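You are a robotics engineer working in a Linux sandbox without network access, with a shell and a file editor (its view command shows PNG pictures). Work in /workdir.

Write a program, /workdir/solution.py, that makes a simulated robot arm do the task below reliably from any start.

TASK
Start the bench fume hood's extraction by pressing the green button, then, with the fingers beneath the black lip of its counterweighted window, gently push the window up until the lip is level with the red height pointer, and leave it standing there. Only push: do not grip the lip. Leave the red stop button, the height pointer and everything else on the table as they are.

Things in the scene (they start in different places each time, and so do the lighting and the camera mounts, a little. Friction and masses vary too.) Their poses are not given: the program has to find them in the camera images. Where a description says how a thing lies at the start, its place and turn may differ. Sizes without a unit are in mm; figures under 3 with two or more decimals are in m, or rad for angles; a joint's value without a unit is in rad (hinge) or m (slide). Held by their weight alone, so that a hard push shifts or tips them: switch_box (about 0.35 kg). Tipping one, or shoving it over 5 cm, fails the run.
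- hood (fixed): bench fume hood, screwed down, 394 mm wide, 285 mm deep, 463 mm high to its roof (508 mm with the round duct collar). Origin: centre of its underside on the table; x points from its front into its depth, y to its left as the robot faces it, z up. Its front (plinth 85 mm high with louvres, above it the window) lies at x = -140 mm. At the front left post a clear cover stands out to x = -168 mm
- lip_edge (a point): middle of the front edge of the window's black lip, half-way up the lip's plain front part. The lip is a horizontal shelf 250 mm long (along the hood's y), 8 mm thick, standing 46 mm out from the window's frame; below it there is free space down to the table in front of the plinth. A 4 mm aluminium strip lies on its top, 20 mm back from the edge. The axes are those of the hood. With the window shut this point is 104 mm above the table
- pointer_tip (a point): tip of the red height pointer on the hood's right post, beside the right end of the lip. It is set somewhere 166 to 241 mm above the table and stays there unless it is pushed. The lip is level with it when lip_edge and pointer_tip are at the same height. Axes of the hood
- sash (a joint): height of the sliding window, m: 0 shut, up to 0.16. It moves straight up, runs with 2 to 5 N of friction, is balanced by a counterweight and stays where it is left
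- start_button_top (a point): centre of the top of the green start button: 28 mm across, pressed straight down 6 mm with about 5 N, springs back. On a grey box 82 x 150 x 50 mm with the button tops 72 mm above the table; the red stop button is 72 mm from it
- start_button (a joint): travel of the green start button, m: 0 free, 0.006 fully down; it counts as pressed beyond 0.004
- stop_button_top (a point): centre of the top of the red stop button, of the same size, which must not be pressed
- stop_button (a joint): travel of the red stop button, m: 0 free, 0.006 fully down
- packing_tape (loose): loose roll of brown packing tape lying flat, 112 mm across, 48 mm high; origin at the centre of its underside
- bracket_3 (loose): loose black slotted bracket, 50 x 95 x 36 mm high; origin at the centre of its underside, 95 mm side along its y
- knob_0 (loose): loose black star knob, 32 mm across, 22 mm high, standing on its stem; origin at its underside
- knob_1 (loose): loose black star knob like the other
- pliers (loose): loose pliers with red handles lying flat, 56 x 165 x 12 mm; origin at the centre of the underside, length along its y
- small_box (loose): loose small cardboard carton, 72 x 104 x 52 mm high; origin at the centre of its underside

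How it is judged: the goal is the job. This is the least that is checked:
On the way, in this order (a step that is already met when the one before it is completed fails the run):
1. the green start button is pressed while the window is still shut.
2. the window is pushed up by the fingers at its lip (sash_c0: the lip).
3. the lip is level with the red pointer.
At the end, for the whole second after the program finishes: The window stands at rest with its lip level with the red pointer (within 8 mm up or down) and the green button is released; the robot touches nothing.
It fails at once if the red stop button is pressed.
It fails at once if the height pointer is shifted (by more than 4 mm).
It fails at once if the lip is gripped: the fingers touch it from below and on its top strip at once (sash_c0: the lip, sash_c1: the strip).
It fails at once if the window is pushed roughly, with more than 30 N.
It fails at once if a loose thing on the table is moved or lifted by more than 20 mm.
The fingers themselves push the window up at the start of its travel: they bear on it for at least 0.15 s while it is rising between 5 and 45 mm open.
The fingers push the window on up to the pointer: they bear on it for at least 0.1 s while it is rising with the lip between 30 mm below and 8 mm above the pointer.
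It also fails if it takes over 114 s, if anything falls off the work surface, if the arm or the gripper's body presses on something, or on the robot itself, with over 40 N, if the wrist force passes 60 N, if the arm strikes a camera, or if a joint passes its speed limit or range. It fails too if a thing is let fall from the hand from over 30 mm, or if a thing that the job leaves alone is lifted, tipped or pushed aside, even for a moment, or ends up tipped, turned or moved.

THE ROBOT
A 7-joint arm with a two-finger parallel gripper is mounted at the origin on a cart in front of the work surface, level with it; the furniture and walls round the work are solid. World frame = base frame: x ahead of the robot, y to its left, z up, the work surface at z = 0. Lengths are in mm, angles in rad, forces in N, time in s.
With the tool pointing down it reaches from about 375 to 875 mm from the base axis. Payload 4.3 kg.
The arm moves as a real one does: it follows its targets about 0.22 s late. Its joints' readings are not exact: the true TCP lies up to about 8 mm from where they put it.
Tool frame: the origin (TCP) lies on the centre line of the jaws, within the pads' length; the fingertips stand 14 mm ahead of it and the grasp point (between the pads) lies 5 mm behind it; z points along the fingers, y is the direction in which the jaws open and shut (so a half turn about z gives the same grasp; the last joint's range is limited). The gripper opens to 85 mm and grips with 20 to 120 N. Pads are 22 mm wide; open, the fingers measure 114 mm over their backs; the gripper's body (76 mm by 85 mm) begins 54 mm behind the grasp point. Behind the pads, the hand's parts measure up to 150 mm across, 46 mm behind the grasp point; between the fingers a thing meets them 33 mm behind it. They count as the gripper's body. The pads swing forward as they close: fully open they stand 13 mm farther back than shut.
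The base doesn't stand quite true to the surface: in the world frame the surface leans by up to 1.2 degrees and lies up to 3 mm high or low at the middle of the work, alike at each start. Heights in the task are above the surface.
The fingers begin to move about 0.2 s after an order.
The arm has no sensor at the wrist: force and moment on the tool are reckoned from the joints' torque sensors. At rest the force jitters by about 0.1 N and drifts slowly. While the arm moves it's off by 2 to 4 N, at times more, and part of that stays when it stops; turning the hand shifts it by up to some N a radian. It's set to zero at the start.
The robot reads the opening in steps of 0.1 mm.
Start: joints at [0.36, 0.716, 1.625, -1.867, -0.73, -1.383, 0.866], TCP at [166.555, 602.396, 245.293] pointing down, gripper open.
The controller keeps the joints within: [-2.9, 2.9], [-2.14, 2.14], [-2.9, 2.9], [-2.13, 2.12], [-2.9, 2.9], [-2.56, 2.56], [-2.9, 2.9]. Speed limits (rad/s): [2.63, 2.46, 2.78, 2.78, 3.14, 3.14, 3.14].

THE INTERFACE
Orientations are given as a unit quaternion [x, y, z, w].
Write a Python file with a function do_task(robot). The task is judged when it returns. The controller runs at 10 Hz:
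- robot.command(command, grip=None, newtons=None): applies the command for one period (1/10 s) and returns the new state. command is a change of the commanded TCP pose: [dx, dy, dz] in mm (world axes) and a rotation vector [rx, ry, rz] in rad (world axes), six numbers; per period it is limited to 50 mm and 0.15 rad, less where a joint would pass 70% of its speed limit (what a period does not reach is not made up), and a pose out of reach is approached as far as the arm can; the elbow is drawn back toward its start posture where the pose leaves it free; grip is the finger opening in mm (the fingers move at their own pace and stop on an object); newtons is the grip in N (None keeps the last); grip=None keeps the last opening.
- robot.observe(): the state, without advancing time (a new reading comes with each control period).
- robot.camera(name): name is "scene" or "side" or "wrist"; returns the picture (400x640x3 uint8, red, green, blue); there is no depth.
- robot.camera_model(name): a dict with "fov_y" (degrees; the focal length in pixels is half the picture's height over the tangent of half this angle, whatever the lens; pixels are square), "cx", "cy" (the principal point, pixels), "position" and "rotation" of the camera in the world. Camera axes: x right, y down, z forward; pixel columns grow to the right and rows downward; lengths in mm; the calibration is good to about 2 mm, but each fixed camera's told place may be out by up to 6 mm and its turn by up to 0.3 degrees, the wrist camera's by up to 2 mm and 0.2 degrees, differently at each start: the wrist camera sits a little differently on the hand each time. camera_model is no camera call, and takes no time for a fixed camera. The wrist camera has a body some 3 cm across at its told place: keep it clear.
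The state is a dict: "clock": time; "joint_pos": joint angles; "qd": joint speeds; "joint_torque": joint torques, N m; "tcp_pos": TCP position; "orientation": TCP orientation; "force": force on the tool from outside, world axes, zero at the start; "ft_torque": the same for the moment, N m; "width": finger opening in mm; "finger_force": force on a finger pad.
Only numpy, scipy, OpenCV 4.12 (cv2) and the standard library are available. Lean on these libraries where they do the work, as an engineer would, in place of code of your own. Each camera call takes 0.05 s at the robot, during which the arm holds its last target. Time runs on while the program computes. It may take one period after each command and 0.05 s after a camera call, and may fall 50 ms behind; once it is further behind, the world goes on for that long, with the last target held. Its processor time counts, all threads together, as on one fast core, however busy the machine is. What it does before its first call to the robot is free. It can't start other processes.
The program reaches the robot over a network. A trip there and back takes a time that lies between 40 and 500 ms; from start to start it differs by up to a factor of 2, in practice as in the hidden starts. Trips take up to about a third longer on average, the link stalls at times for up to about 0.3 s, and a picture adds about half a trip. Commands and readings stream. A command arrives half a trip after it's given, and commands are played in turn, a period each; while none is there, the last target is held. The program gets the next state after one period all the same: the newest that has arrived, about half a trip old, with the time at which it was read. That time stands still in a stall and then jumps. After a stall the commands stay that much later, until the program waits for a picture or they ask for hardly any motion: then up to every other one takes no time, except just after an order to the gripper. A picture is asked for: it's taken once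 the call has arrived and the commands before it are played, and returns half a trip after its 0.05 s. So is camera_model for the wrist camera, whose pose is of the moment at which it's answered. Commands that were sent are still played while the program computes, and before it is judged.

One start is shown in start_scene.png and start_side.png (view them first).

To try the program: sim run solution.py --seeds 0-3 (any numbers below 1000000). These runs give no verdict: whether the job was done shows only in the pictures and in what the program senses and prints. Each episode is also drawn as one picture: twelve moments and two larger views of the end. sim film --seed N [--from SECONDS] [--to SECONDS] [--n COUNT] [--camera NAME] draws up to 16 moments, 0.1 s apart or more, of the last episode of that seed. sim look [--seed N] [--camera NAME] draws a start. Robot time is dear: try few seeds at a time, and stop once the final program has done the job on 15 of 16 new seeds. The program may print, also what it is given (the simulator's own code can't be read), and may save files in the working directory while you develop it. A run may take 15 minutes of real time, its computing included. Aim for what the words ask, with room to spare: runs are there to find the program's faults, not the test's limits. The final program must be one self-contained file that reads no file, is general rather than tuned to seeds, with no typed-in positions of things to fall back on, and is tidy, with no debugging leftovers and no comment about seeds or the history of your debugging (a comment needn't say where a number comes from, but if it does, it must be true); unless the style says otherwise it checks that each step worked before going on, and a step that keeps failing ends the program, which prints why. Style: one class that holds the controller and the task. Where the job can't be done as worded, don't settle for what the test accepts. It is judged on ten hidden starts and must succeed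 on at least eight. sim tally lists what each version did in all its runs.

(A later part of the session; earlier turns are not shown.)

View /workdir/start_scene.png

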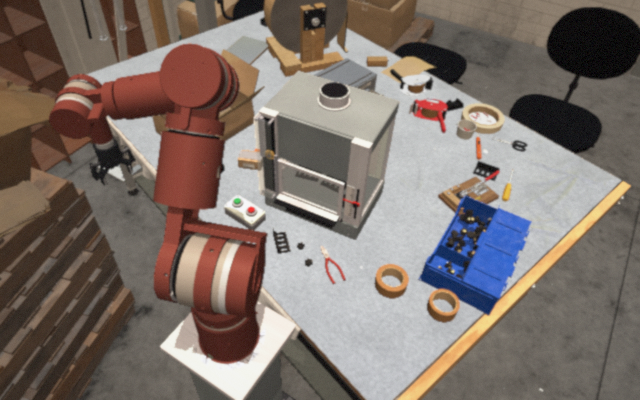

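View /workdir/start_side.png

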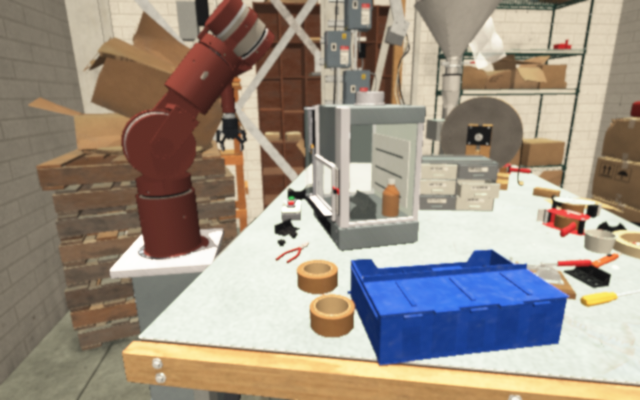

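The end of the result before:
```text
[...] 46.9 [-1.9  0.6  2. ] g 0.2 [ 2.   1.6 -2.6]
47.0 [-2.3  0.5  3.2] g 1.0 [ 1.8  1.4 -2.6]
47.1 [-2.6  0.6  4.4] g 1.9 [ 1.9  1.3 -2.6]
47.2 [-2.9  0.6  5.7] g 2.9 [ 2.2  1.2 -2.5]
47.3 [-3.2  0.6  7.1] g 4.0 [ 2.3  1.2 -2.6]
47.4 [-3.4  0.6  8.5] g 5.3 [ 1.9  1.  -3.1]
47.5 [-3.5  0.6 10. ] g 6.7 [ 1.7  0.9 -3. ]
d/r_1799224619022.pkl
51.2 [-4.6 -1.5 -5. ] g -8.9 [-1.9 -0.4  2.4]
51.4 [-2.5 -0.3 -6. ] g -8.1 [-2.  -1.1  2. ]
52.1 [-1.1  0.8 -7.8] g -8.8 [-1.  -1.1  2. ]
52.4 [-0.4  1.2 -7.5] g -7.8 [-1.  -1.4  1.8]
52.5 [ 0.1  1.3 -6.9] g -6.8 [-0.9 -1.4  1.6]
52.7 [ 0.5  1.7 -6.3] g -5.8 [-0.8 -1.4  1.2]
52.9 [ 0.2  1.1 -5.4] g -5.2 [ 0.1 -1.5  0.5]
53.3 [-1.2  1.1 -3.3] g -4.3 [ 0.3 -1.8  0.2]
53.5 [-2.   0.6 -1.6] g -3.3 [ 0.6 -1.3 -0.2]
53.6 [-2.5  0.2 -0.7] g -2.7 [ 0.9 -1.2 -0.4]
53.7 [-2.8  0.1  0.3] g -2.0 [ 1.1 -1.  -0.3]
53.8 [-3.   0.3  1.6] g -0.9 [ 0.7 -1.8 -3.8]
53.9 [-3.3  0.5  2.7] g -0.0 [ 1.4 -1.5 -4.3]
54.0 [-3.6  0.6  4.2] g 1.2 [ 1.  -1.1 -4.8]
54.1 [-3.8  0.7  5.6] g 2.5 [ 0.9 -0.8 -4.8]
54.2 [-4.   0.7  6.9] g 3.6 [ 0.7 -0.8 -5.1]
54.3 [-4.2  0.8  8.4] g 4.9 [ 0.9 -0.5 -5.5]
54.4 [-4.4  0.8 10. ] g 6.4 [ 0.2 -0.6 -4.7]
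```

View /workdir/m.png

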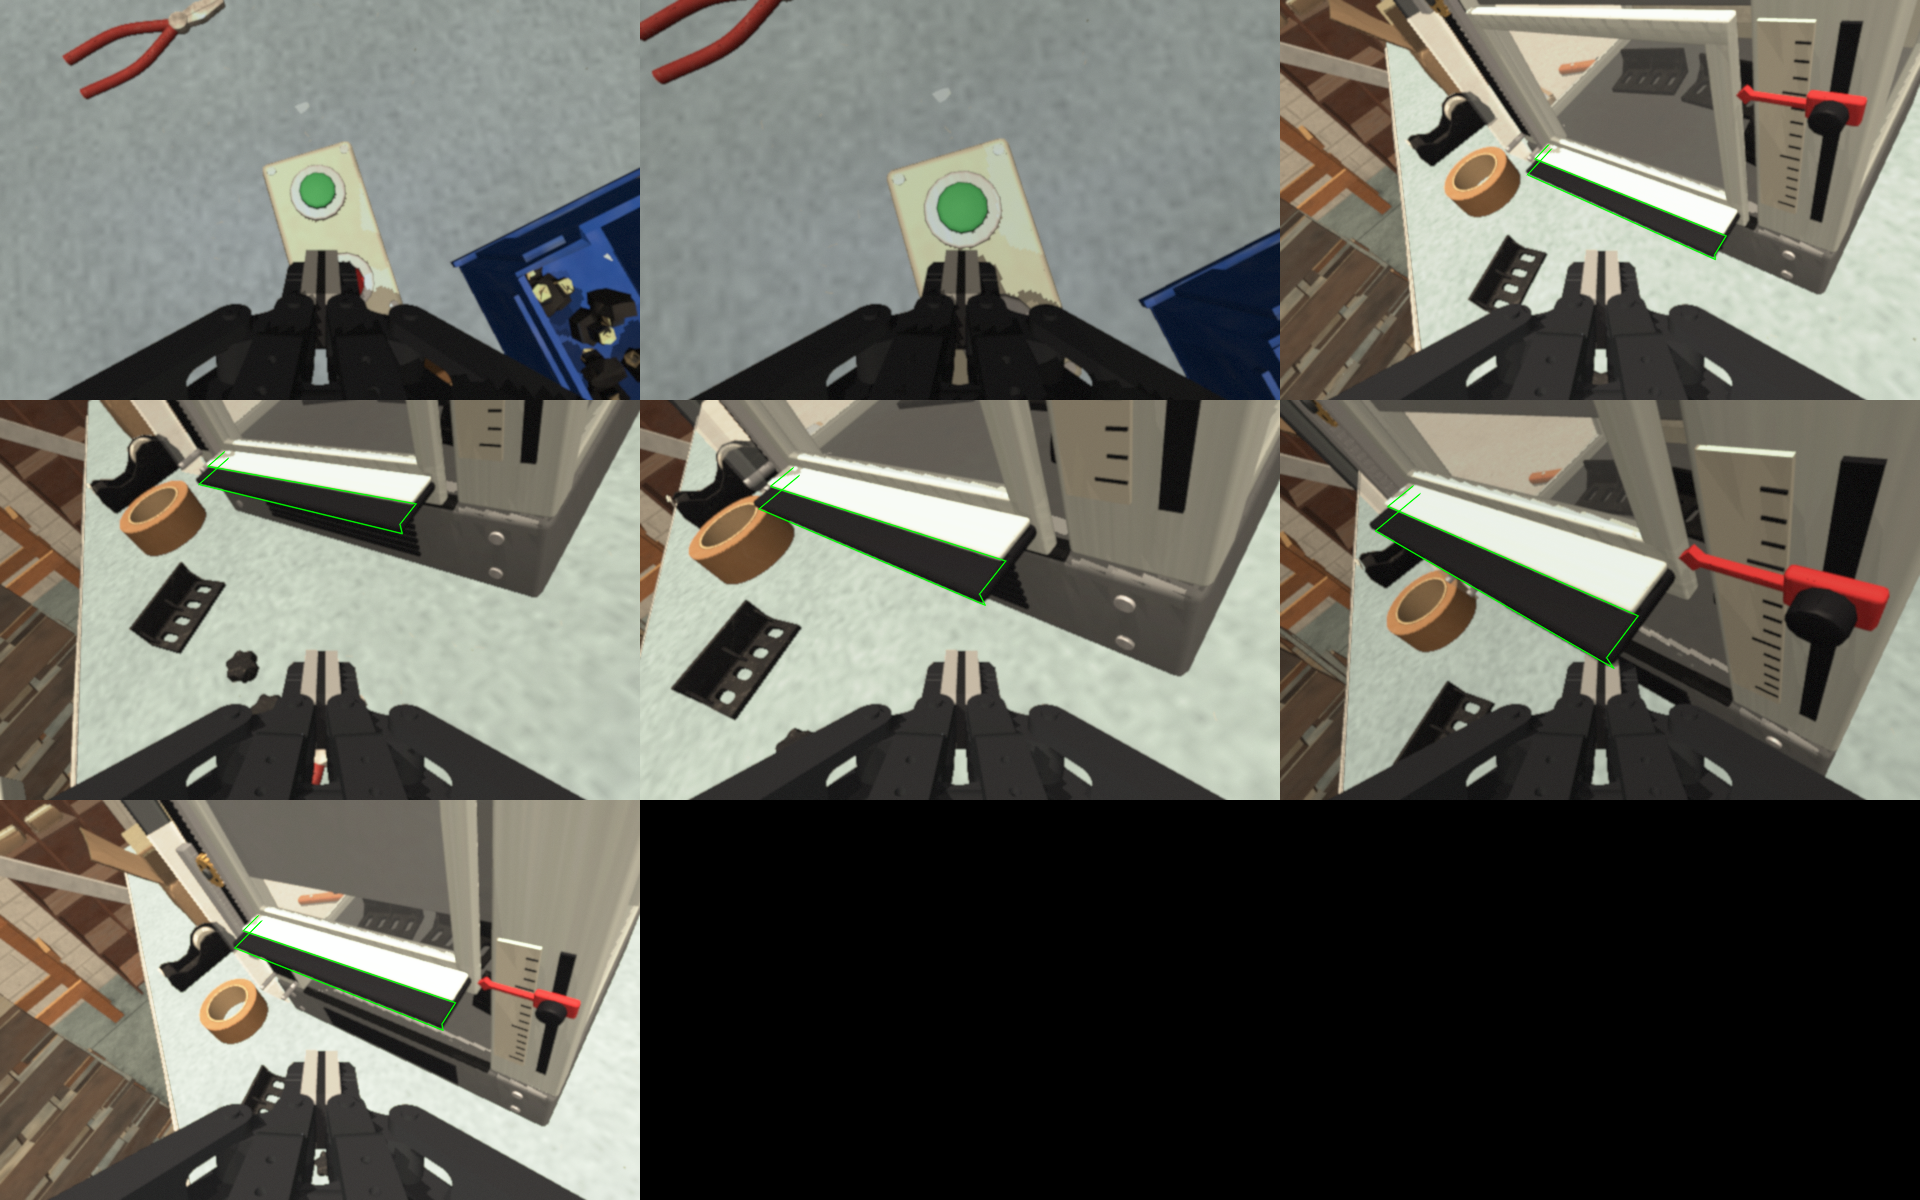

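```bash
cd /workdir; sed -n 1,125p solution.py; awk 'length>120{print FILENAME": "FNR": "length}' solution.py; sim run solution.py --seeds 300-303
```

```text
"""Start the fume hood's extraction, then push its window up to the red pointer.

Lengths are in mm, angles in rad.  The "lip frame" has the hood's axes and its
origin at the middle of the lip's front edge.  A lip pose is the array
[x, y, z, yaw, tilt], the tilt being about the hood's x axis.

The arm cannot fold far enough to point straight at the hood, so the shut
fingers come in obliquely and go beneath one end of the lip, the "near" end.
"""
from types import SimpleNamespace

import cv2
import numpy as np
from scipy.ndimage import gaussian_filter1d, map_coordinates
from scipy.optimize import least_squares
from scipy.spatial.transform import Rotation


class FumeHoodTask:
    PERIOD = 0.1
    UP = np.array([0.0, 0.0, 1.0])

    # The robot
    FINGERTIP = 14.0                # ahead of the TCP
    PAD_HALF_WIDTH = 11.0
    WRIST_TO_TIP = 373.0
    SHOULDER = np.array([0.0, 0.0, 365.0])
    EASY_REACH = 500.0              # shoulder to wrist; nearer, the elbow swings far out
    HAND_OUTLINE = np.array([(0, 400), (220, 285), (265, 280), (280, 236), (370, 236),
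                             (385, 280), (430, 285), (640, 400)])   # shut, in the wrist picture

    # The things
    BUTTON_HEIGHT = 72.0
    BUTTON_DIAMETER = 28.0
    LIP_HEIGHT = 104.0
    LIP_HALF_LENGTH = 125.0
    LIP_HALF_THICKNESS = 4.0
    LIP_ROUNDING = 2.3              # shortens the outline seen at either end
    STRIP_SETBACK = 20.0
    ON_STRIP, ON_TABLE = 33.0, -60.0    # depths at which those show, level with the lip
    POINTER_X = 46.0                # the pointer's bar, in the lip frame
    POINTER_Y = (-160.0, -130.0)
    POINTER_RISE = (62.0, 137.0)    # its range above the shut lip

    # The plan
    TRAVEL_HEIGHT = 260.0
    TRAVEL_X = 345.0                # farther out, the elbow leaves its compact posture
    LANE = -115.0                   # in the lip frame: the whole hand clears the hood's front
    LOOKOUT = np.array([310.0, 440.0, 270.0])   # from here the hand sees the table's left half
    PRESS_HEADING = np.radians(58)
    PRESS_PITCH = np.radians(66)
    PUSH_HEADINGS = np.radians(np.arange(42, 55))
    PUSH_PITCH = np.radians(32)
    PUSH_ROLL = np.radians(22)
    PUSH_SPOT = np.array([14.0, 110.0, 0.0])    # the fingertips' upper edge, in the lip frame
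    PUSH_GAP = 7.0                              # below the lip, as they slip in
    EASE_OUT = ((0, 14, 32, 160), (0, 3.5, 5.0, 7.5))   # the hand's rise, and its retreat by then
    LOST_STROKE = 10.0                          # about what the gap and the retreat take off the rise
    LEVEL_TOLERANCE = 4.0

    def __init__(self, robot):
        self.robot = robot
        mount = robot.camera_model("wrist")
        self.state = robot.observe()
        self.pos, self.rot = self.measured_pose()      # from here on, the commanded pose
        self.mount_pos = self.rot.inv().apply(mount["position"] - self.pos)
        self.mount_rot = self.rot.inv() * Rotation.from_quat(mount["rotation"])
        self.wrist_model = mount
        self.mirror = np.ones(3)                       # turns plans for the left end into the near end's
        self.fresh = True                              # False while the link stalls

    # ------------------------------------------------------------------ the task

    def run(self):
        scene = self.look("scene")
        lip = self.find_lip(scene, near=np.array([600.0, 0.0, self.LIP_HEIGHT, 0.0, 0.0]),
                            span=260.0, turn=np.radians(24), light_at=(self.ON_STRIP, self.ON_TABLE))
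        button = self.find_button(scene)
        self.fold_elbow()
        self.start_extraction(lip, button)
        self.raise_window(lip)

    def start_extraction(self, lip, button):
        if button is None:
            button = self.search_for_button(lip)
        rot = self.press_orientation(lip, side=np.sign(button[1]))
        stand_off = rot.apply([0, 0, -125])
        self.travel(lip, button + stand_off, rot)
        for _ in range(3):
            button = self.aim_at_button(rot)
            pressed = self.press(button, rot)
            self.move(button + stand_off, rot)
            if pressed:
                print("green button pressed")
                return
        raise RuntimeError("the green button did not give way")

    def raise_window(self, lip):
        rot = self.choose_approach(lip)
        lip, rise = self.survey(lip, rot)
        for _ in range(3):
            lip = self.push_up(lip, rise, rot)
            lip, rise = self.check_level(lip, rot)
            if abs(rise) <= self.LEVEL_TOLERANCE:
                print(f"window raised; the lip stands {-rise:+.1f} mm from the pointer")
                return
            if rise < 0:
                raise RuntimeError(f"the lip stands {-rise:.1f} mm above the pointer")
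        raise RuntimeError(f"the lip stays {rise:.1f} mm below the pointer")

    # ------------------------------------------------------------------ the button

    def press_orientation(self, lip, side):
        """Lean the hand away from the hood, so that the wrist clears its roof."""
        return self.orientation(lip[3] - side * self.PRESS_HEADING, self.PRESS_PITCH)

    def search_for_button(self, lip):
        """Look over either half of the table, for when the scene camera misses the button."""
        for side in (1, -1):
            self.travel(lip, self.LOOKOUT * [1, side, 1], self.press_orientation(lip, side))
            button = self.find_button(self.look("wrist"))
            if button is not None:
                return button
        raise RuntimeError("no green button in sight")

seed 300: ran (60.64 s, 0.38 s of it while the program computed)
  peaks (forces smoothed over 0.04 s; joint_speed as a share of its limit): {'wrist_N': 14.96, 'joint_speed': 0.42}
  printed:
    green button pressed
    window raised; the lip stands -1.4 mm from the pointer
seed 301: ran (24.5 s, 0.18 s of it while the program computed)
  peaks (forces smoothed over 0.04 s; joint_speed as a share of its limit): {'wrist_N': 2.88, 'joint_speed': 0.62}
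  printed:
    stopped: the wrist camera lost the green button
seed 302: ran (64.98 s, 0.32 s of it while the program computed)
  peaks (forces smoothed over 0.04 s; joint_speed as a share of its limit): {'wrist_N': 12.58, 'joint_speed': 0.67}
  printed:
    green button pressed
    window raised; the lip stands -1.2 mm from the pointer
seed 303: ran (70.18 s, 0.38 s of it while the program computed)
  peaks (forces smoothed over 0.04 s; joint_speed as a share of its limit): {'wrist_N': 13.53, 'joint_speed': 0.51}
  printed:
    green button pressed
    window raised; the lip stands -2.2 mm from the pointer
seed 300 drawn, picture: /workdir/pics/film_95_300.png
seed 301 drawn, picture: /workdir/pics/film_95_301.png
seed 302 drawn, picture: /workdir/pics/film_95_302.png
seed 303 drawn, picture: /workdir/pics/film_95_303.png
4 run
```

```bash
cd /workdir && cat solution.py && cat wrap.txt && cat rv.py
```

View /workdir/pics/film_95_301.png

```text
"""Start the fume hood's extraction, then push its window up to the red pointer.

Lengths are in mm, angles in rad.  The "lip frame" has the hood's axes and its
origin at the middle of the lip's front edge.  A lip pose is the array
[x, y, z, yaw, tilt], the tilt being about the hood's x axis.

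The arm cannot fold far enough to point straight at the hood, so the shut
fingers come in obliquely and go beneath one end of the lip, the "near" end.
"""
from types import SimpleNamespace

import cv2
import numpy as np
from scipy.ndimage import gaussian_filter1d, map_coordinates
from scipy.optimize import least_squares
from scipy.spatial.transform import Rotation


class FumeHoodTask:
    PERIOD = 0.1
    UP = np.array([0.0, 0.0, 1.0])

    # The robot
    FINGERTIP = 14.0                # ahead of the TCP
    PAD_HALF_WIDTH = 11.0
    WRIST_TO_TIP = 373.0
    SHOULDER = np.array([0.0, 0.0, 365.0])
    EASY_REACH = 500.0              # shoulder to wrist; nearer, the elbow swings far out
    HAND_OUTLINE = np.array([(0, 400), (220, 285), (265, 280), (280, 236), (370, 236),
                             (385, 280), (430, 285), (640, 400)])   # shut, in the wrist picture

    # The things
    BUTTON_HEIGHT = 72.0
    BUTTON_DIAMETER = 28.0
    LIP_HEIGHT = 104.0
    LIP_HALF_LENGTH = 125.0
    LIP_HALF_THICKNESS = 4.0
    LIP_ROUNDING = 2.3              # shortens the outline seen at either end
    STRIP_SETBACK = 20.0
    ON_STRIP, ON_TABLE = 33.0, -60.0    # depths at which those show, level with the lip
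    POINTER_X = 46.0                # the pointer's bar, in the lip frame
    POINTER_Y = (-160.0, -130.0)
    POINTER_RISE = (62.0, 137.0)    # its range above the shut lip

    # The plan
    TRAVEL_HEIGHT = 260.0
    TRAVEL_X = 345.0                # farther out, the elbow leaves its compact posture
    LANE = -115.0                   # in the lip frame: the whole hand clears the hood's front
    LOOKOUT = np.array([310.0, 440.0, 270.0])   # from here the hand sees the table's left half
    PRESS_HEADING = np.radians(58)
    PRESS_PITCH = np.radians(66)
    PUSH_HEADINGS = np.radians(np.arange(42, 55))
    PUSH_PITCH = np.radians(32)
    PUSH_ROLL = np.radians(22)
    PUSH_SPOT = np.array([14.0, 110.0, 0.0])    # the fingertips' upper edge, in the lip frame
    PUSH_GAP = 7.0                              # below the lip, as they slip in
    EASE_OUT = ((0, 14, 32, 160), (0, 3.5, 5.0, 7.5))   # the hand's rise, and its retreat by then
    LOST_STROKE = 10.0                          # about what the gap and the retreat take off the rise
    LEVEL_TOLERANCE = 4.0

    def __init__(self, robot):
        self.robot = robot
        mount = robot.camera_model("wrist")
        self.state = robot.observe()
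        self.pos, self.rot = self.measured_pose()      # from here on, the commanded pose
        self.mount_pos = self.rot.inv().apply(mount["position"] - self.pos)
        self.mount_rot = self.rot.inv() * Rotation.from_quat(mount["rotation"])
        self.wrist_model = mount
        self.mirror = np.ones(3)                       # turns plans for the left end into the near end's
        self.fresh = True                              # False while the link stalls

    # ------------------------------------------------------------------ the task

    def run(self):
        scene = self.look("scene")
        lip = self.find_lip(scene, near=np.array([600.0, 0.0, self.LIP_HEIGHT, 0.0, 0.0]),
                            span=260.0, turn=np.radians(24), light_at=(self.ON_STRIP, self.ON_TABLE))
        button = self.find_button(scene)
        self.fold_elbow()
        self.start_extraction(lip, button)
        self.raise_window(lip)

    def start_extraction(self, lip, button):
        if button is None:
            button = self.search_for_button(lip)
        rot = self.press_orientation(lip, side=np.sign(button[1]))
        stand_off = rot.apply([0, 0, -125])
        self.travel(lip, button + stand_off, rot)
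        for _ in range(3):
            button = self.aim_at_button(rot)
            pressed = self.press(button, rot)
            self.move(button + stand_off, rot)
            if pressed:
                print("green button pressed")
                return
        raise RuntimeError("the green button did not give way")

    def raise_window(self, lip):
        rot = self.choose_approach(lip)
        lip, rise = self.survey(lip, rot)
        for _ in range(3):
            lip = self.push_up(lip, rise, rot)
            lip, rise = self.check_level(lip, rot)
            if abs(rise) <= self.LEVEL_TOLERANCE:
                print(f"window raised; the lip stands {-rise:+.1f} mm from the pointer")
                return
            if rise < 0:
                raise RuntimeError(f"the lip stands {-rise:.1f} mm above the pointer")
        raise RuntimeError(f"the lip stays {rise:.1f} mm below the pointer")

    # ------------------------------------------------------------------ the button

    def press_orientation(self, lip, side):
        """Lean the hand away from the hood, so that the wrist clears its roof."""
        return self.orientation(lip[3] - side * self.PRESS_HEADING, self.PRESS_PITCH)

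    def search_for_button(self, lip):
        """Look over either half of the table, for when the scene camera misses the button."""
        for side in (1, -1):
            self.travel(lip, self.LOOKOUT * [1, side, 1], self.press_orientation(lip, side))
            button = self.find_button(self.look("wrist"))
            if button is not None:
                return button
        raise RuntimeError("no green button in sight")

    def aim_at_button(self, rot):
        """Locate the button, then again from close by, where it shows just ahead of the fingers."""
        button = self.find_button(self.look("wrist"))
        if button is not None:
            self.move(button + rot.apply([-15, 0, -45]), rot)
            button = self.find_button(self.look("wrist"))
        if button is None:
            raise RuntimeError("the wrist camera lost the green button")
        return button

    def press(self, button, rot):
        """Press until the button bottoms; True if its spring was felt on the way."""
        # The fingertips' lower edge does the pressing.
        self.move(button + rot.apply([self.PAD_HALF_WIDTH, 0, 0]) + 17 * self.UP, rot)
        lowest = self.pos[2] - 34
        heights, forces = [], []
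        speed, zero, bottomed = 3.0, 0.0, False
        while self.pos[2] > lowest and not bottomed:
            advance = speed * self.PERIOD if self.fresh else 0.0
            self.step(self.pos - advance * self.UP, rot)
            heights.append(self.state["tcp_pos"][2])
            forces.append(self.state["force"][2])
            # The force reading shifts as the arm sets off, so it is zeroed on the move.
            if heights[0] - heights[-1] < 5.0:
                zero = np.mean(forces[-3:])
            elif forces[-1] - zero > 1.8:
                speed = 0.8      # arm and stop are stiff, and the readings come late
            bottomed = forces[-1] - zero > 10.0
        self.step(self.pos + 2 * self.UP, rot)
        before_stop = np.array(heights) - heights[-1]
        spring = np.array(forces)[(before_stop > 1.5) & (before_stop < 4.0)] - zero
        self.move(self.tip_pos() + 15 * self.UP, rot, settle=False)
        return bottomed and spring.size > 0 and np.median(spring) > 1.0

    def find_button(self, view):
        """The top of the green button, or None."""
        red, green, blue = np.moveaxis(view.image.astype(float), 2, 0)
        mask = (green > 1.3 * red + 6) & (green > 1.15 * blue + 4)
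        _, _, stats, centres = cv2.connectedComponentsWithStats(mask.astype(np.uint8))
        best, best_misfit = None, 0.6
        for area, centre in zip(stats[1:, cv2.CC_STAT_AREA], centres[1:]):
            ray = self.rays(view, centre)
            if area < 8 or ray[2] > -0.3:
                continue
            distance = (self.BUTTON_HEIGHT - view.origin[2]) / ray[2]
            spot = view.origin + distance * ray
            # Diameter of a level disc that covers this many pixels
            pixel_area = (distance / view.focal) ** 2 * (ray @ view.axes[:, 2]) ** 3 / -ray[2]
            size = np.sqrt(4 / np.pi * area * pixel_area) / self.BUTTON_DIAMETER
            if np.hypot(*spot[:2]) < 900 and abs(size - 1) < best_misfit:
                best, best_misfit = spot, abs(size - 1)
        return best

    # ------------------------------------------------------------------ the window

    def choose_approach(self, lip):
        """Choose the near end, and the least oblique orientation that is in easy reach."""
        for heading in self.PUSH_HEADINGS:
            options = []
            for side in (1, -1):
                rot = self.orientation(lip[3] - side * heading, self.PUSH_PITCH, -side * self.PUSH_ROLL)
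                wrist = self.wrist_pos(self.from_lip(lip, self.PUSH_SPOT * [1, side, 1]), rot)
                options.append((np.linalg.norm(wrist - self.SHOULDER), side, rot))
            reach, side, rot = max(options, key=lambda option: option[0])
            if reach > self.EASY_REACH:
                break
        self.mirror = np.array([1, side, 1])
        return rot

    def by_near_end(self, lip, point):
        """World position of a point that is given in the lip frame as if for the left end."""
        return self.from_lip(lip, self.mirror * point)

    def contact_pos(self, lip, rot):
        """Fingertip position at which the pads just touch the lip's underside."""
        tip = self.by_near_end(lip, self.PUSH_SPOT) - rot.apply([self.PAD_HALF_WIDTH, 0, 0])
        upper_face = [(self.PAD_HALF_WIDTH, y, z) for y in (-7, 0, 7) for z in np.arange(-37, 0, 0.5)]
        x, y, z = self.to_lip(lip, tip + rot.apply(upper_face)).T
        highest = z[(x >= 0) & (np.abs(y) <= self.LIP_HALF_LENGTH)].max()
        return tip - (highest + self.LIP_HALF_THICKNESS) * self.UP

    def survey(self, lip, rot):
        """Locate the shut lip from two viewpoints; return it and the rise to the pointer."""
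        self.travel(lip, self.by_near_end(lip, [-85, 130, 140]), rot)
        views = [self.look("wrist")]
        lip = self.find_lip(views[0], near=lip, span=45.0, turn=np.radians(6), light_at=(self.ON_STRIP,))
        lip, _ = self.fit_lip(views, lip, doubt=[15, 15, 6, 0.05, 0.01])
        self.move(self.by_near_end(lip, [-110, 160, 30]), rot)
        views.append(self.look("wrist"))
        lip, shifts = self.fit_lip(views, lip, doubt=[15, 15, 10, 0.05, 0.02])
        rise = self.pointer_rise(views[0], lip + shifts[0])
        low, high = self.POINTER_RISE
        if rise is None or not low - 8 < rise < high + 8:
            raise RuntimeError("the pointer is not in sight")
        return lip, rise

    def push_up(self, lip, rise, rot):
        """Slip the fingers beneath the lip, raise it by `rise`, withdraw; return its new pose."""
        stand_off = self.by_near_end(lip, [-35, 16, 8]) - lip[:3]
        self.move(self.contact_pos(lip, rot) + stand_off, rot, speed=120)
        lip, _ = self.fit_lip([self.look("wrist")], lip, doubt=[1, 1, 2, 0.002, 0.002])
        goal = lip[2] + rise
        try:
            self.move(self.contact_pos(lip, rot) - self.PUSH_GAP * self.UP, rot, speed=25, max_force=12)
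            start = SimpleNamespace(height=self.pos[2], force=self.state["force"])
            # Stop short and measure first: the window can be pushed on, but not drawn back.
            stroke = max(rise + self.LOST_STROKE - 13, 10)
            self.lift(lip, start, stroke)
            lip, rest = self.measure_rest(lip, rise, raised=stroke - self.LOST_STROKE)
            self.lift(lip, start, max(rest, 0))
        finally:
            self.move(self.tip_pos() + 0.15 * stand_off - 4 * self.UP, rot, speed=30, settle=False)
            self.move(self.tip_pos() + stand_off, rot, speed=60, settle=False)
        return np.r_[lip[:2], goal, lip[3:]]

    def lift(self, lip, start, height):
        """Raise the hand by `height`; `start` holds its height and force before it touched the lip.

        The sloping pads would wedge if they crept inward, as sticking joints make them do,
        so the hand eases outward as it rises, and more so while the lip pushes it back.
        """
        inward, _, upward = self.lip_axes(lip).T
        base, done = self.pos, self.pos[2] - start.height
        seconds = np.pi / 2 * height / 25 + 0.8
        yielded = 0.0
        for share in self.smooth_shares(seconds):
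            force = self.state["force"] - start.force
            if np.linalg.norm(force) > 22:
                raise RuntimeError("the window resists too much")
            if force @ inward < -6:
                yielded = min(yielded + 0.2, 3.0)
            before, now = np.interp([done, done + share * height], *self.EASE_OUT)
            self.step(base + share * height * upward - (now - before + yielded) * inward, self.rot)
        self.settle()

    def measure_rest(self, lip, rise, raised):
        """With the lip about `raised` of `rise` higher, return its pose and the rise still due."""
        view = self.look("wrist")
        now, _ = self.fit_lip([view], lip + [0, 0, raised, 0, 0], doubt=[1, 1, 5, 0.002, 0.002])
        if abs(now[2] - lip[2] - raised) > 12:
            raise RuntimeError("the window did not follow the fingers")
        rests = [rise - (now[2] - lip[2]), self.pointer_rise(view, now)]
        return now, np.mean([rest for rest in rests if rest is not None])

    def check_level(self, lip, rot):
        """Stand back and measure how far the lip still lies below the pointer."""
        self.move(self.by_near_end(lip, [-90, 125, 90]), rot)
        view = self.look("wrist")
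        lip, _ = self.fit_lip([view], lip, doubt=[1, 1, 5, 0.002, 0.002])
        rise = self.pointer_rise(view, lip)
        if rise is None:
            raise RuntimeError("the pointer is out of sight")
        return lip, rise

    def find_lip(self, view, near, span, turn, light_at):
        """Coarse lip pose: a black bar in a plan of the view, with light at the depths `light_at`.

        The search covers `span` and `turn` either way from the pose `near`.
        """
        cell, margin = 3.0, 150.0
        balanced = (view.image * (view.image.mean() / view.image.mean(axis=(0, 1)))).astype(np.float32)
        light = np.log(balanced.max(axis=2) + 12)
        colour = np.ptp(balanced, axis=2) / (balanced.max(axis=2) + 30)
        ticks = np.arange(-span - margin, span + margin, cell)
        inner = np.abs(ticks) <= span
        grid = np.stack(np.meshgrid(ticks, ticks, [self.LIP_HALF_THICKNESS], indexing="ij"), axis=-1)
        grid = grid.reshape(-1, 3)
        best, best_score = None, 0.22
        for yaw in near[3] + np.arange(-turn, turn + 1e-6, np.radians(2)):
            pose = np.r_[near[:3], yaw, 0.0]
            pixels = self.project(view, self.from_lip(pose, grid)).astype(np.float32)
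            pixels = pixels.reshape(len(ticks), len(ticks), 2)
< truncated lines 298-300 >
...))
            tints = [np.roll(tint, -round(depth / cell), axis=0) for depth in (12, self.ON_STRIP)]
            evidence = np.tanh((np.min(lights, axis=0) - black) / 1.5) - np.mean(tints, axis=0)
            score = cv2.blur(evidence, (int(2 * self.LIP_HALF_LENGTH / cell), 3))[inner][:, inner]
            i, j = np.unravel_index(score.argmax(), score.shape)
            if score[i, j] > best_score:
                best_score = score[i, j]
                best = np.r_[self.from_lip(pose, [ticks[inner][i], ticks[inner][j], 0]), yaw, 0.0]
        if best is None:
            raise RuntimeError("the window's lip is not in sight")
        return best

    def fit_lip(self, views, guess, doubt):
        """Fit the lip's outline to wrist views; `doubt` is how far off `guess` may be.

        The joints' readings are inexact, so each earlier view may see the lip slightly
        shifted.  Returns the pose in the last view and the shift in each view.
        """
        def shifts(values):
            return np.pad(values[5:].reshape(-1, 3), ((0, 1), (0, 2)))

        def misfits(values, edges):
            return [np.sum((self.project(view, self.from_lip(values[:5] + shift, e.points))
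                            - e.pixels) * e.normals, axis=1)
                    for view, shift, e in zip(views, shifts(values), edges)]

        def residuals(values, edges, spread):
            # Stray edges lose their weight; the guess and the shifts keep theirs.
            misfit = np.concatenate(misfits(values, edges))
            misfit = misfit / np.sqrt(1 + (misfit / spread) ** 2)
            return np.r_[misfit, (values[:5] - guess) / doubt, values[5:] / 1.2]

        values = np.r_[guess, np.zeros(3 * len(views) - 3)]
        for window, spread in ((14, 6.0), (8, 2.0), (4, 1.0)):
            edges = [self.trace_lip(view, values[:5] + shift, window)
                     for view, shift in zip(views, shifts(values))]
            values = least_squares(residuals, values, args=(edges, spread), x_scale="jac", max_nfev=12).x
        fitting = edges[-1].points[np.abs(misfits(values, edges)[-1]) < 1.5]
        at_near_end = np.sum((fitting * self.mirror)[:, 1] > self.LIP_HALF_LENGTH - 4)
        if len(fitting) < 25 or at_near_end < 3:
            raise RuntimeError("the lip's outline does not fit the wrist picture")
        return values[:5], shifts(values)

    def trace_lip(self, view, lip, window):
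        """Find the borders of the black lip within `window` pixels of where `lip` puts them."""
        end, top, back = self.LIP_HALF_LENGTH - self.LIP_ROUNDING, self.LIP_HALF_THICKNESS, self.STRIP_SETBACK
        flank = end + self.LIP_ROUNDING / 2
        borders = [  # from, to, samples, direction out of the black
            ((back, 4 - end, top), (back, end - 4, top), 36, (1, 0, 0)),    # along the strip
            ((4, -end, top), (back - 3, -end, top), 8, (0, -1, 0)),         # far end
            ((back + 3, end, top), (back + 15, end, top), 8, (0, 0, 1)),    # near end, under the strip
            ((4, flank, -top), (back + 4, flank, -top), 6, (0, 0, -1)),     # near end, underside
        ]
        light = view.image.max(axis=2).astype(np.float32)
        usable = np.zeros(light.shape, np.uint8)
        usable[3:-3, 3:-3] = 1
        cv2.fillPoly(usable, [self.HAND_OUTLINE], 0)
        offsets = np.arange(-window - 2, window + 2.1, 0.25)
        points, pixels, normals = [], [], []
        for start, stop, count, outward in borders:
            line, outward = self.mirror * np.linspace(start, stop, count), self.mirror * outward
            drawn = self.project(view, self.from_lip(lip, line))
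            along = (drawn[-1] - drawn[0]) / np.linalg.norm(drawn[-1] - drawn[0])
            normal = np.array([-along[1], along[0]])
            normal *= np.sign((self.project(view, self.from_lip(lip, line[0] + outward)) - drawn[0]) @ normal)
            probes = (drawn[:, None] + offsets[:, None] * normal).transpose(2, 0, 1)[::-1]
            profile = gaussian_filter1d(map_coordinates(light, probes, order=1, mode="nearest"), 2, axis=1)
            inside, outside = profile[:, :-16], profile[:, 16:]
            slope = np.gradient(profile, axis=1)[:, 8:-8]
            is_peak = (slope >= np.roll(slope, 1, axis=1)) & (slope >= np.roll(slope, -1, axis=1))
            contrast = (outside + 8) / (inside + 8) * is_peak * map_coordinates(usable, probes, order=0)[:, 8:-8]
            contrast[:, [0, -1]] = 0
            found = contrast.max(axis=1) > 1.4
            points.append(line[found])
            pixels.append((drawn + offsets[8 + contrast.argmax(axis=1)][:, None] * normal)[found])
            normals.append(np.tile(normal, (found.sum(), 1)))
        return SimpleNamespace(points=np.vstack(points), pixels=np.vstack(pixels), normals=np.vstack(normals))

    def pointer_rise(self, view, lip):
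        """Height of the red pointer above the lip, or None."""
        red, green, blue = np.moveaxis(view.image.astype(float), 2, 0)
        rows, columns = np.nonzero((red > 1.8 * green + 8) & (red > 1.8 * blue + 8) & (green < 1.35 * blue + 6))
        eye = self.to_lip(lip, view.origin)
        rays = self.to_lip(lip, view.origin + self.rays(view, np.c_[columns, rows])) - eye
        rays = rays[rays[:, 0] > 0.05]
        _, y, z = (eye + rays * (self.POINTER_X - eye[0]) / rays[:, :1]).T
        on_pointer = (y > self.POINTER_Y[0]) & (y < self.POINTER_Y[1]) & (z > -25) & (z < self.POINTER_RISE[1] + 20)
        return np.median(z[on_pointer]) if on_pointer.sum() >= 10 else None

    # ------------------------------------------------------------------ frames and cameras

    @staticmethod
    def orientation(heading, pitch, roll=0.0):
        """Fingers toward `heading` and `pitch` below level; unrolled, the camera is on top."""
        level = Rotation.from_matrix([[0, 0, 1], [0, -1, 0], [1, 0, 0]])
        return Rotation.from_euler("ZYX", [heading, pitch, roll]) * level

    @staticmethod
    def lip_axes(lip):
        return Rotation.from_euler("ZX", lip[3:]).as_matrix()

    def from_lip(self, lip, points):
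        return lip[:3] + np.asarray(points) @ self.lip_axes(lip).T

    def to_lip(self, lip, points):
        return (points - lip[:3]) @ self.lip_axes(lip)

    def look(self, name):
        """Take a picture, with the camera's pose and optics."""
        image = self.robot.camera(name)
        self.state = self.robot.observe()
        if name == "wrist":
            model = self.wrist_model
            pos, rot = self.measured_pose()
            origin, turn = pos + rot.apply(self.mount_pos), rot * self.mount_rot
        else:
            model = self.robot.camera_model(name)
            origin, turn = model["position"], Rotation.from_quat(model["rotation"])
        return SimpleNamespace(image=image, origin=origin, axes=turn.as_matrix(),
                               focal=image.shape[0] / 2 / np.tan(np.radians(model["fov_y"]) / 2),
                               centre=np.array([model["cx"], model["cy"]]))

    @staticmethod
    def project(view, points):
        local = (points - view.origin) @ view.axes
        return view.centre + view.focal * local[..., :2] / np.maximum(local[..., 2:], 1.0)

    @staticmethod
    def rays(view, pixels):
        flat = (pixels - view.centre) / view.focal
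        rays = flat @ view.axes[:, :2].T + view.axes[:, 2]
        return rays / np.linalg.norm(rays, axis=-1, keepdims=True)

    # ------------------------------------------------------------------ motion

    def measured_pose(self):
        return np.array(self.state["tcp_pos"]), Rotation.from_quat(self.state["orientation"])

    def tip_pos(self):
        return self.pos + self.rot.apply([0, 0, self.FINGERTIP])

    def wrist_pos(self, tip, rot):
        return tip - rot.apply([0, 0, self.WRIST_TO_TIP])

    def step(self, pos, rot):
        """Command a TCP pose for one period, with the fingers shut."""
        change = np.r_[pos - self.pos, (rot * self.rot.inv()).as_rotvec()]
        state = self.robot.command(change, grip=0, newtons=40)
        self.fresh = state["clock"] > self.state["clock"]
        self.state, self.pos, self.rot = state, pos, rot

    def smooth_shares(self, seconds):
        """Shares of a move done after each period, starting and ending at rest."""
        return (1 - np.cos(np.linspace(0, np.pi, int(seconds / self.PERIOD) + 4)[1:])) / 2

    def glide(self, pos, rot, speed, max_force):
        """Take the TCP smoothly along a line; on meeting resistance, back off and give up."""
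        start, start_rot, zero = self.pos, self.rot, self.state["force"]
        turn = (rot * start_rot.inv()).as_rotvec()
        seconds = np.pi / 2 * max(np.linalg.norm(pos - start) / speed, np.linalg.norm(turn) / 0.9)
        path = []
        for share in self.smooth_shares(seconds):
            path.append((start + share * (pos - start), Rotation.from_rotvec(share * turn) * start_rot))
            self.step(*path[-1])
            if np.linalg.norm(self.state["force"] - zero) > max_force:
                for earlier in path[::-1][:15]:
                    self.step(*earlier)
                raise RuntimeError("the hand met unexpected resistance")

    def settle(self):
        """Let the arm come to rest and plan on from there; True if it stopped near its target."""
        # The answer to this call comes only when all commands sent have been played.
        self.robot.camera_model("wrist")
        self.state = self.robot.observe()
        still = 0
        for _ in range(40):
            before = self.measured_pose()[0]
            self.step(self.pos, self.rot)
            if self.fresh:
                still = still + 1 if np.linalg.norm(self.measured_pose()[0] - before) < 0.25 else 0
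            if still >= 2:
                break
        target, target_rot = self.pos, self.rot
        self.pos, self.rot = self.measured_pose()
        return np.linalg.norm(self.pos - target) < 5 and (self.rot * target_rot.inv()).magnitude() < 0.02

    def move(self, tip, rot, speed=200.0, max_force=30.0, settle=True):
        """Bring the fingertips to `tip`, making up for what the controller left out."""
        pos = tip - rot.apply([0, 0, self.FINGERTIP])
        for _ in range(3):
            self.glide(pos, rot, speed, max_force)
            if not settle or self.settle():
                return
        raise RuntimeError(f"the arm cannot reach {np.round(tip)}")

    def fold_elbow(self):
        """Draw the hand in before swinging round: the elbow then takes its most compact posture."""
        bearing = np.arctan2(self.pos[1], self.pos[0]) - 0.25
        self.move(np.array([470 * np.cos(bearing), 470 * np.sin(bearing), self.TRAVEL_HEIGHT]),
                  self.orientation(bearing, np.pi / 2), speed=160, settle=False)

    def travel(self, lip, tip, rot):
        """Move to `tip` above the clutter, going round the hood's corners by the lane in front."""
        here, there = self.to_lip(lip, self.tip_pos()), self.to_lip(lip, tip)
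        if here[0] > self.LANE + 40:
            self.move(self.from_lip(lip, [self.LANE, *here[1:]]), self.rot, settle=False)
        side = np.sign(self.wrist_pos(self.tip_pos(), self.rot)[1])
        if side != np.sign(self.wrist_pos(tip, rot)[1]):
            lane = self.from_lip(lip, [(self.LANE, y, 0) for y in (-self.LIP_HALF_LENGTH, self.LIP_HALF_LENGTH)])
            for y in (170 * side, -170 * side):
                via = np.array([min(self.TRAVEL_X, *lane[:, 0]), y, self.TRAVEL_HEIGHT])
                self.move(via, self.orientation(0.0, np.pi / 2), speed=220, settle=False)
        if there[0] > self.LANE + 40:
            self.move(self.from_lip(lip, [self.LANE, *there[1:]]), rot, speed=150, settle=False)
        self.move(tip, rot, speed=150)


def do_task(robot):
    try:
        FumeHoodTask(robot).run()
    except RuntimeError as error:
        print("stopped:", error)


import pickle, time, os
np.set_printoptions(precision=1, suppress=True, linewidth=170)
class Dev(FumeHoodTask):
    def __init__(s, r):
        s.log=[];s.views=[];s.ev=[];super().__init__(r)
    def say(s,*a): print('%5.1f'%s.state['clock'],*a)
    def step(s,p,r): super().step(p,r);s.log.append((s.state,p))
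    def look(s,n): v=super().look(n);v.t=s.state['clock'];v.lip=None;v.mirror=s.mirror;s.views.append(v);return v
    def fit_lip(s,views,guess,doubt):
        l,sh=super().fit_lip(views,guess,doubt);views[-1].lip=l;s.say('lip',l[:3],np.degrees(l[3:]),'moved',s.to_lip(guess,l[:3]),sh[:-1,:3].ravel());return l,sh
    def pointer_rise(s,v,l): r=super().pointer_rise(v,l);s.say('rise',r and round(r,1));return r
    def press(s,b,r):
        n=len(s.log);ok=super().press(b,r);F=np.array([l[0]['force'][2] for l in s.log[n:]]);i=F.argmax();st=s.log[n+i][0]
        z=(st['tcp_pos']+r.apply([-11,0,14]))[2];s.say('press',b,ok,'top by touch %.1f'%(z+6),'peak %.1f'%(F[i]-F[0]));return ok
    def choose_approach(s,l): r=super().choose_approach(l);d=r.apply([0,0,1]);s.say('heading',np.degrees(l[3]-np.arctan2(d[1],d[0])).round(),l[:2]);return r
    def contact_pos(s,l,r): c=super().contact_pos(l,r);s.ev.append((s.state['clock'],c-r.apply([0,0,14])));return c
    def glide(s,p,r,speed,mf):
        n=len(s.log);z=s.state['force'];super().glide(p,r,speed,mf);F=np.array([l[0]['force']-z for l in s.log[n:]]);i=np.linalg.norm(F,axis=1).argmax()
        if mf<25 or np.linalg.norm(F[i])>15:s.say('force',F[i],'limit',mf)
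    def lift(s,lip,start,h):
        n=len(s.log);p0=s.pos;super().lift(lip,start,h);A=s.lip_axes(lip);F=np.array([l[0]['force']-start.force for l in s.log[n:]])@A;i=np.linalg.norm(F,axis=1).argmax()
        s.say('lift %.1f'%h,'peak',F[i],'end',F[-1],'went',(s.pos-p0)@A,'depth',s.to_lip(lip,s.tip_pos()+s.rot.apply([11,0,0]))[:2])
    def settle(s):
        p=s.pos;ok=super().settle()
        if np.linalg.norm(p-s.pos)>2.5 or not ok:s.say('off',s.pos-p,ok)
        return ok
def do_task(robot):
    t=Dev(robot)
    try: t.run()
    except RuntimeError as e: print('stopped:',e)
    finally:
        name=f'd/r_{int(time.time()*1000)}.pkl';print(name);pickle.dump((t.log,t.views,t.ev),open(name,'wb'))
import sys,pickle,glob,cv2,numpy as np
from t1 import T
f=sys.argv[1] if len(sys.argv)>1 else sorted(glob.glob('d/r_*'))[-1]
log,views,ev=pickle.load(open(f,'rb'));I=[]
for v in views[1:]:
    im=v.image.copy()
    if v.lip is not None:
        for seg in [[(20,-125,4),(0,-125,4),(0,-125,-4),(0,125,-4),(46,125,-4)],[(20,-125,4),(20,125,4),(46,125,4)]]:
            cv2.polylines(im,[(T.project(v,T.from_lip(v.lip,np.array(seg,float)))*8).astype('i4')],False,(0,255,0),1,cv2.LINE_AA,3)
    I.append(im)
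while len(I)%3:I.append(I[0]*0)
cv2.imwrite('m.png',np.vstack([np.hstack(I[i:i+3]) for i in range(0,len(I),3)])[:,:,::-1])
np.set_printoptions(precision=1,suppress=True)
if len(sys.argv)<3:
  t0,c=ev[-1]
  for s,p in log:
    if t0-.5<s['clock']<t0+3.5:print(round(s['clock'],1),s['tcp_pos']-c,s['force'])
```

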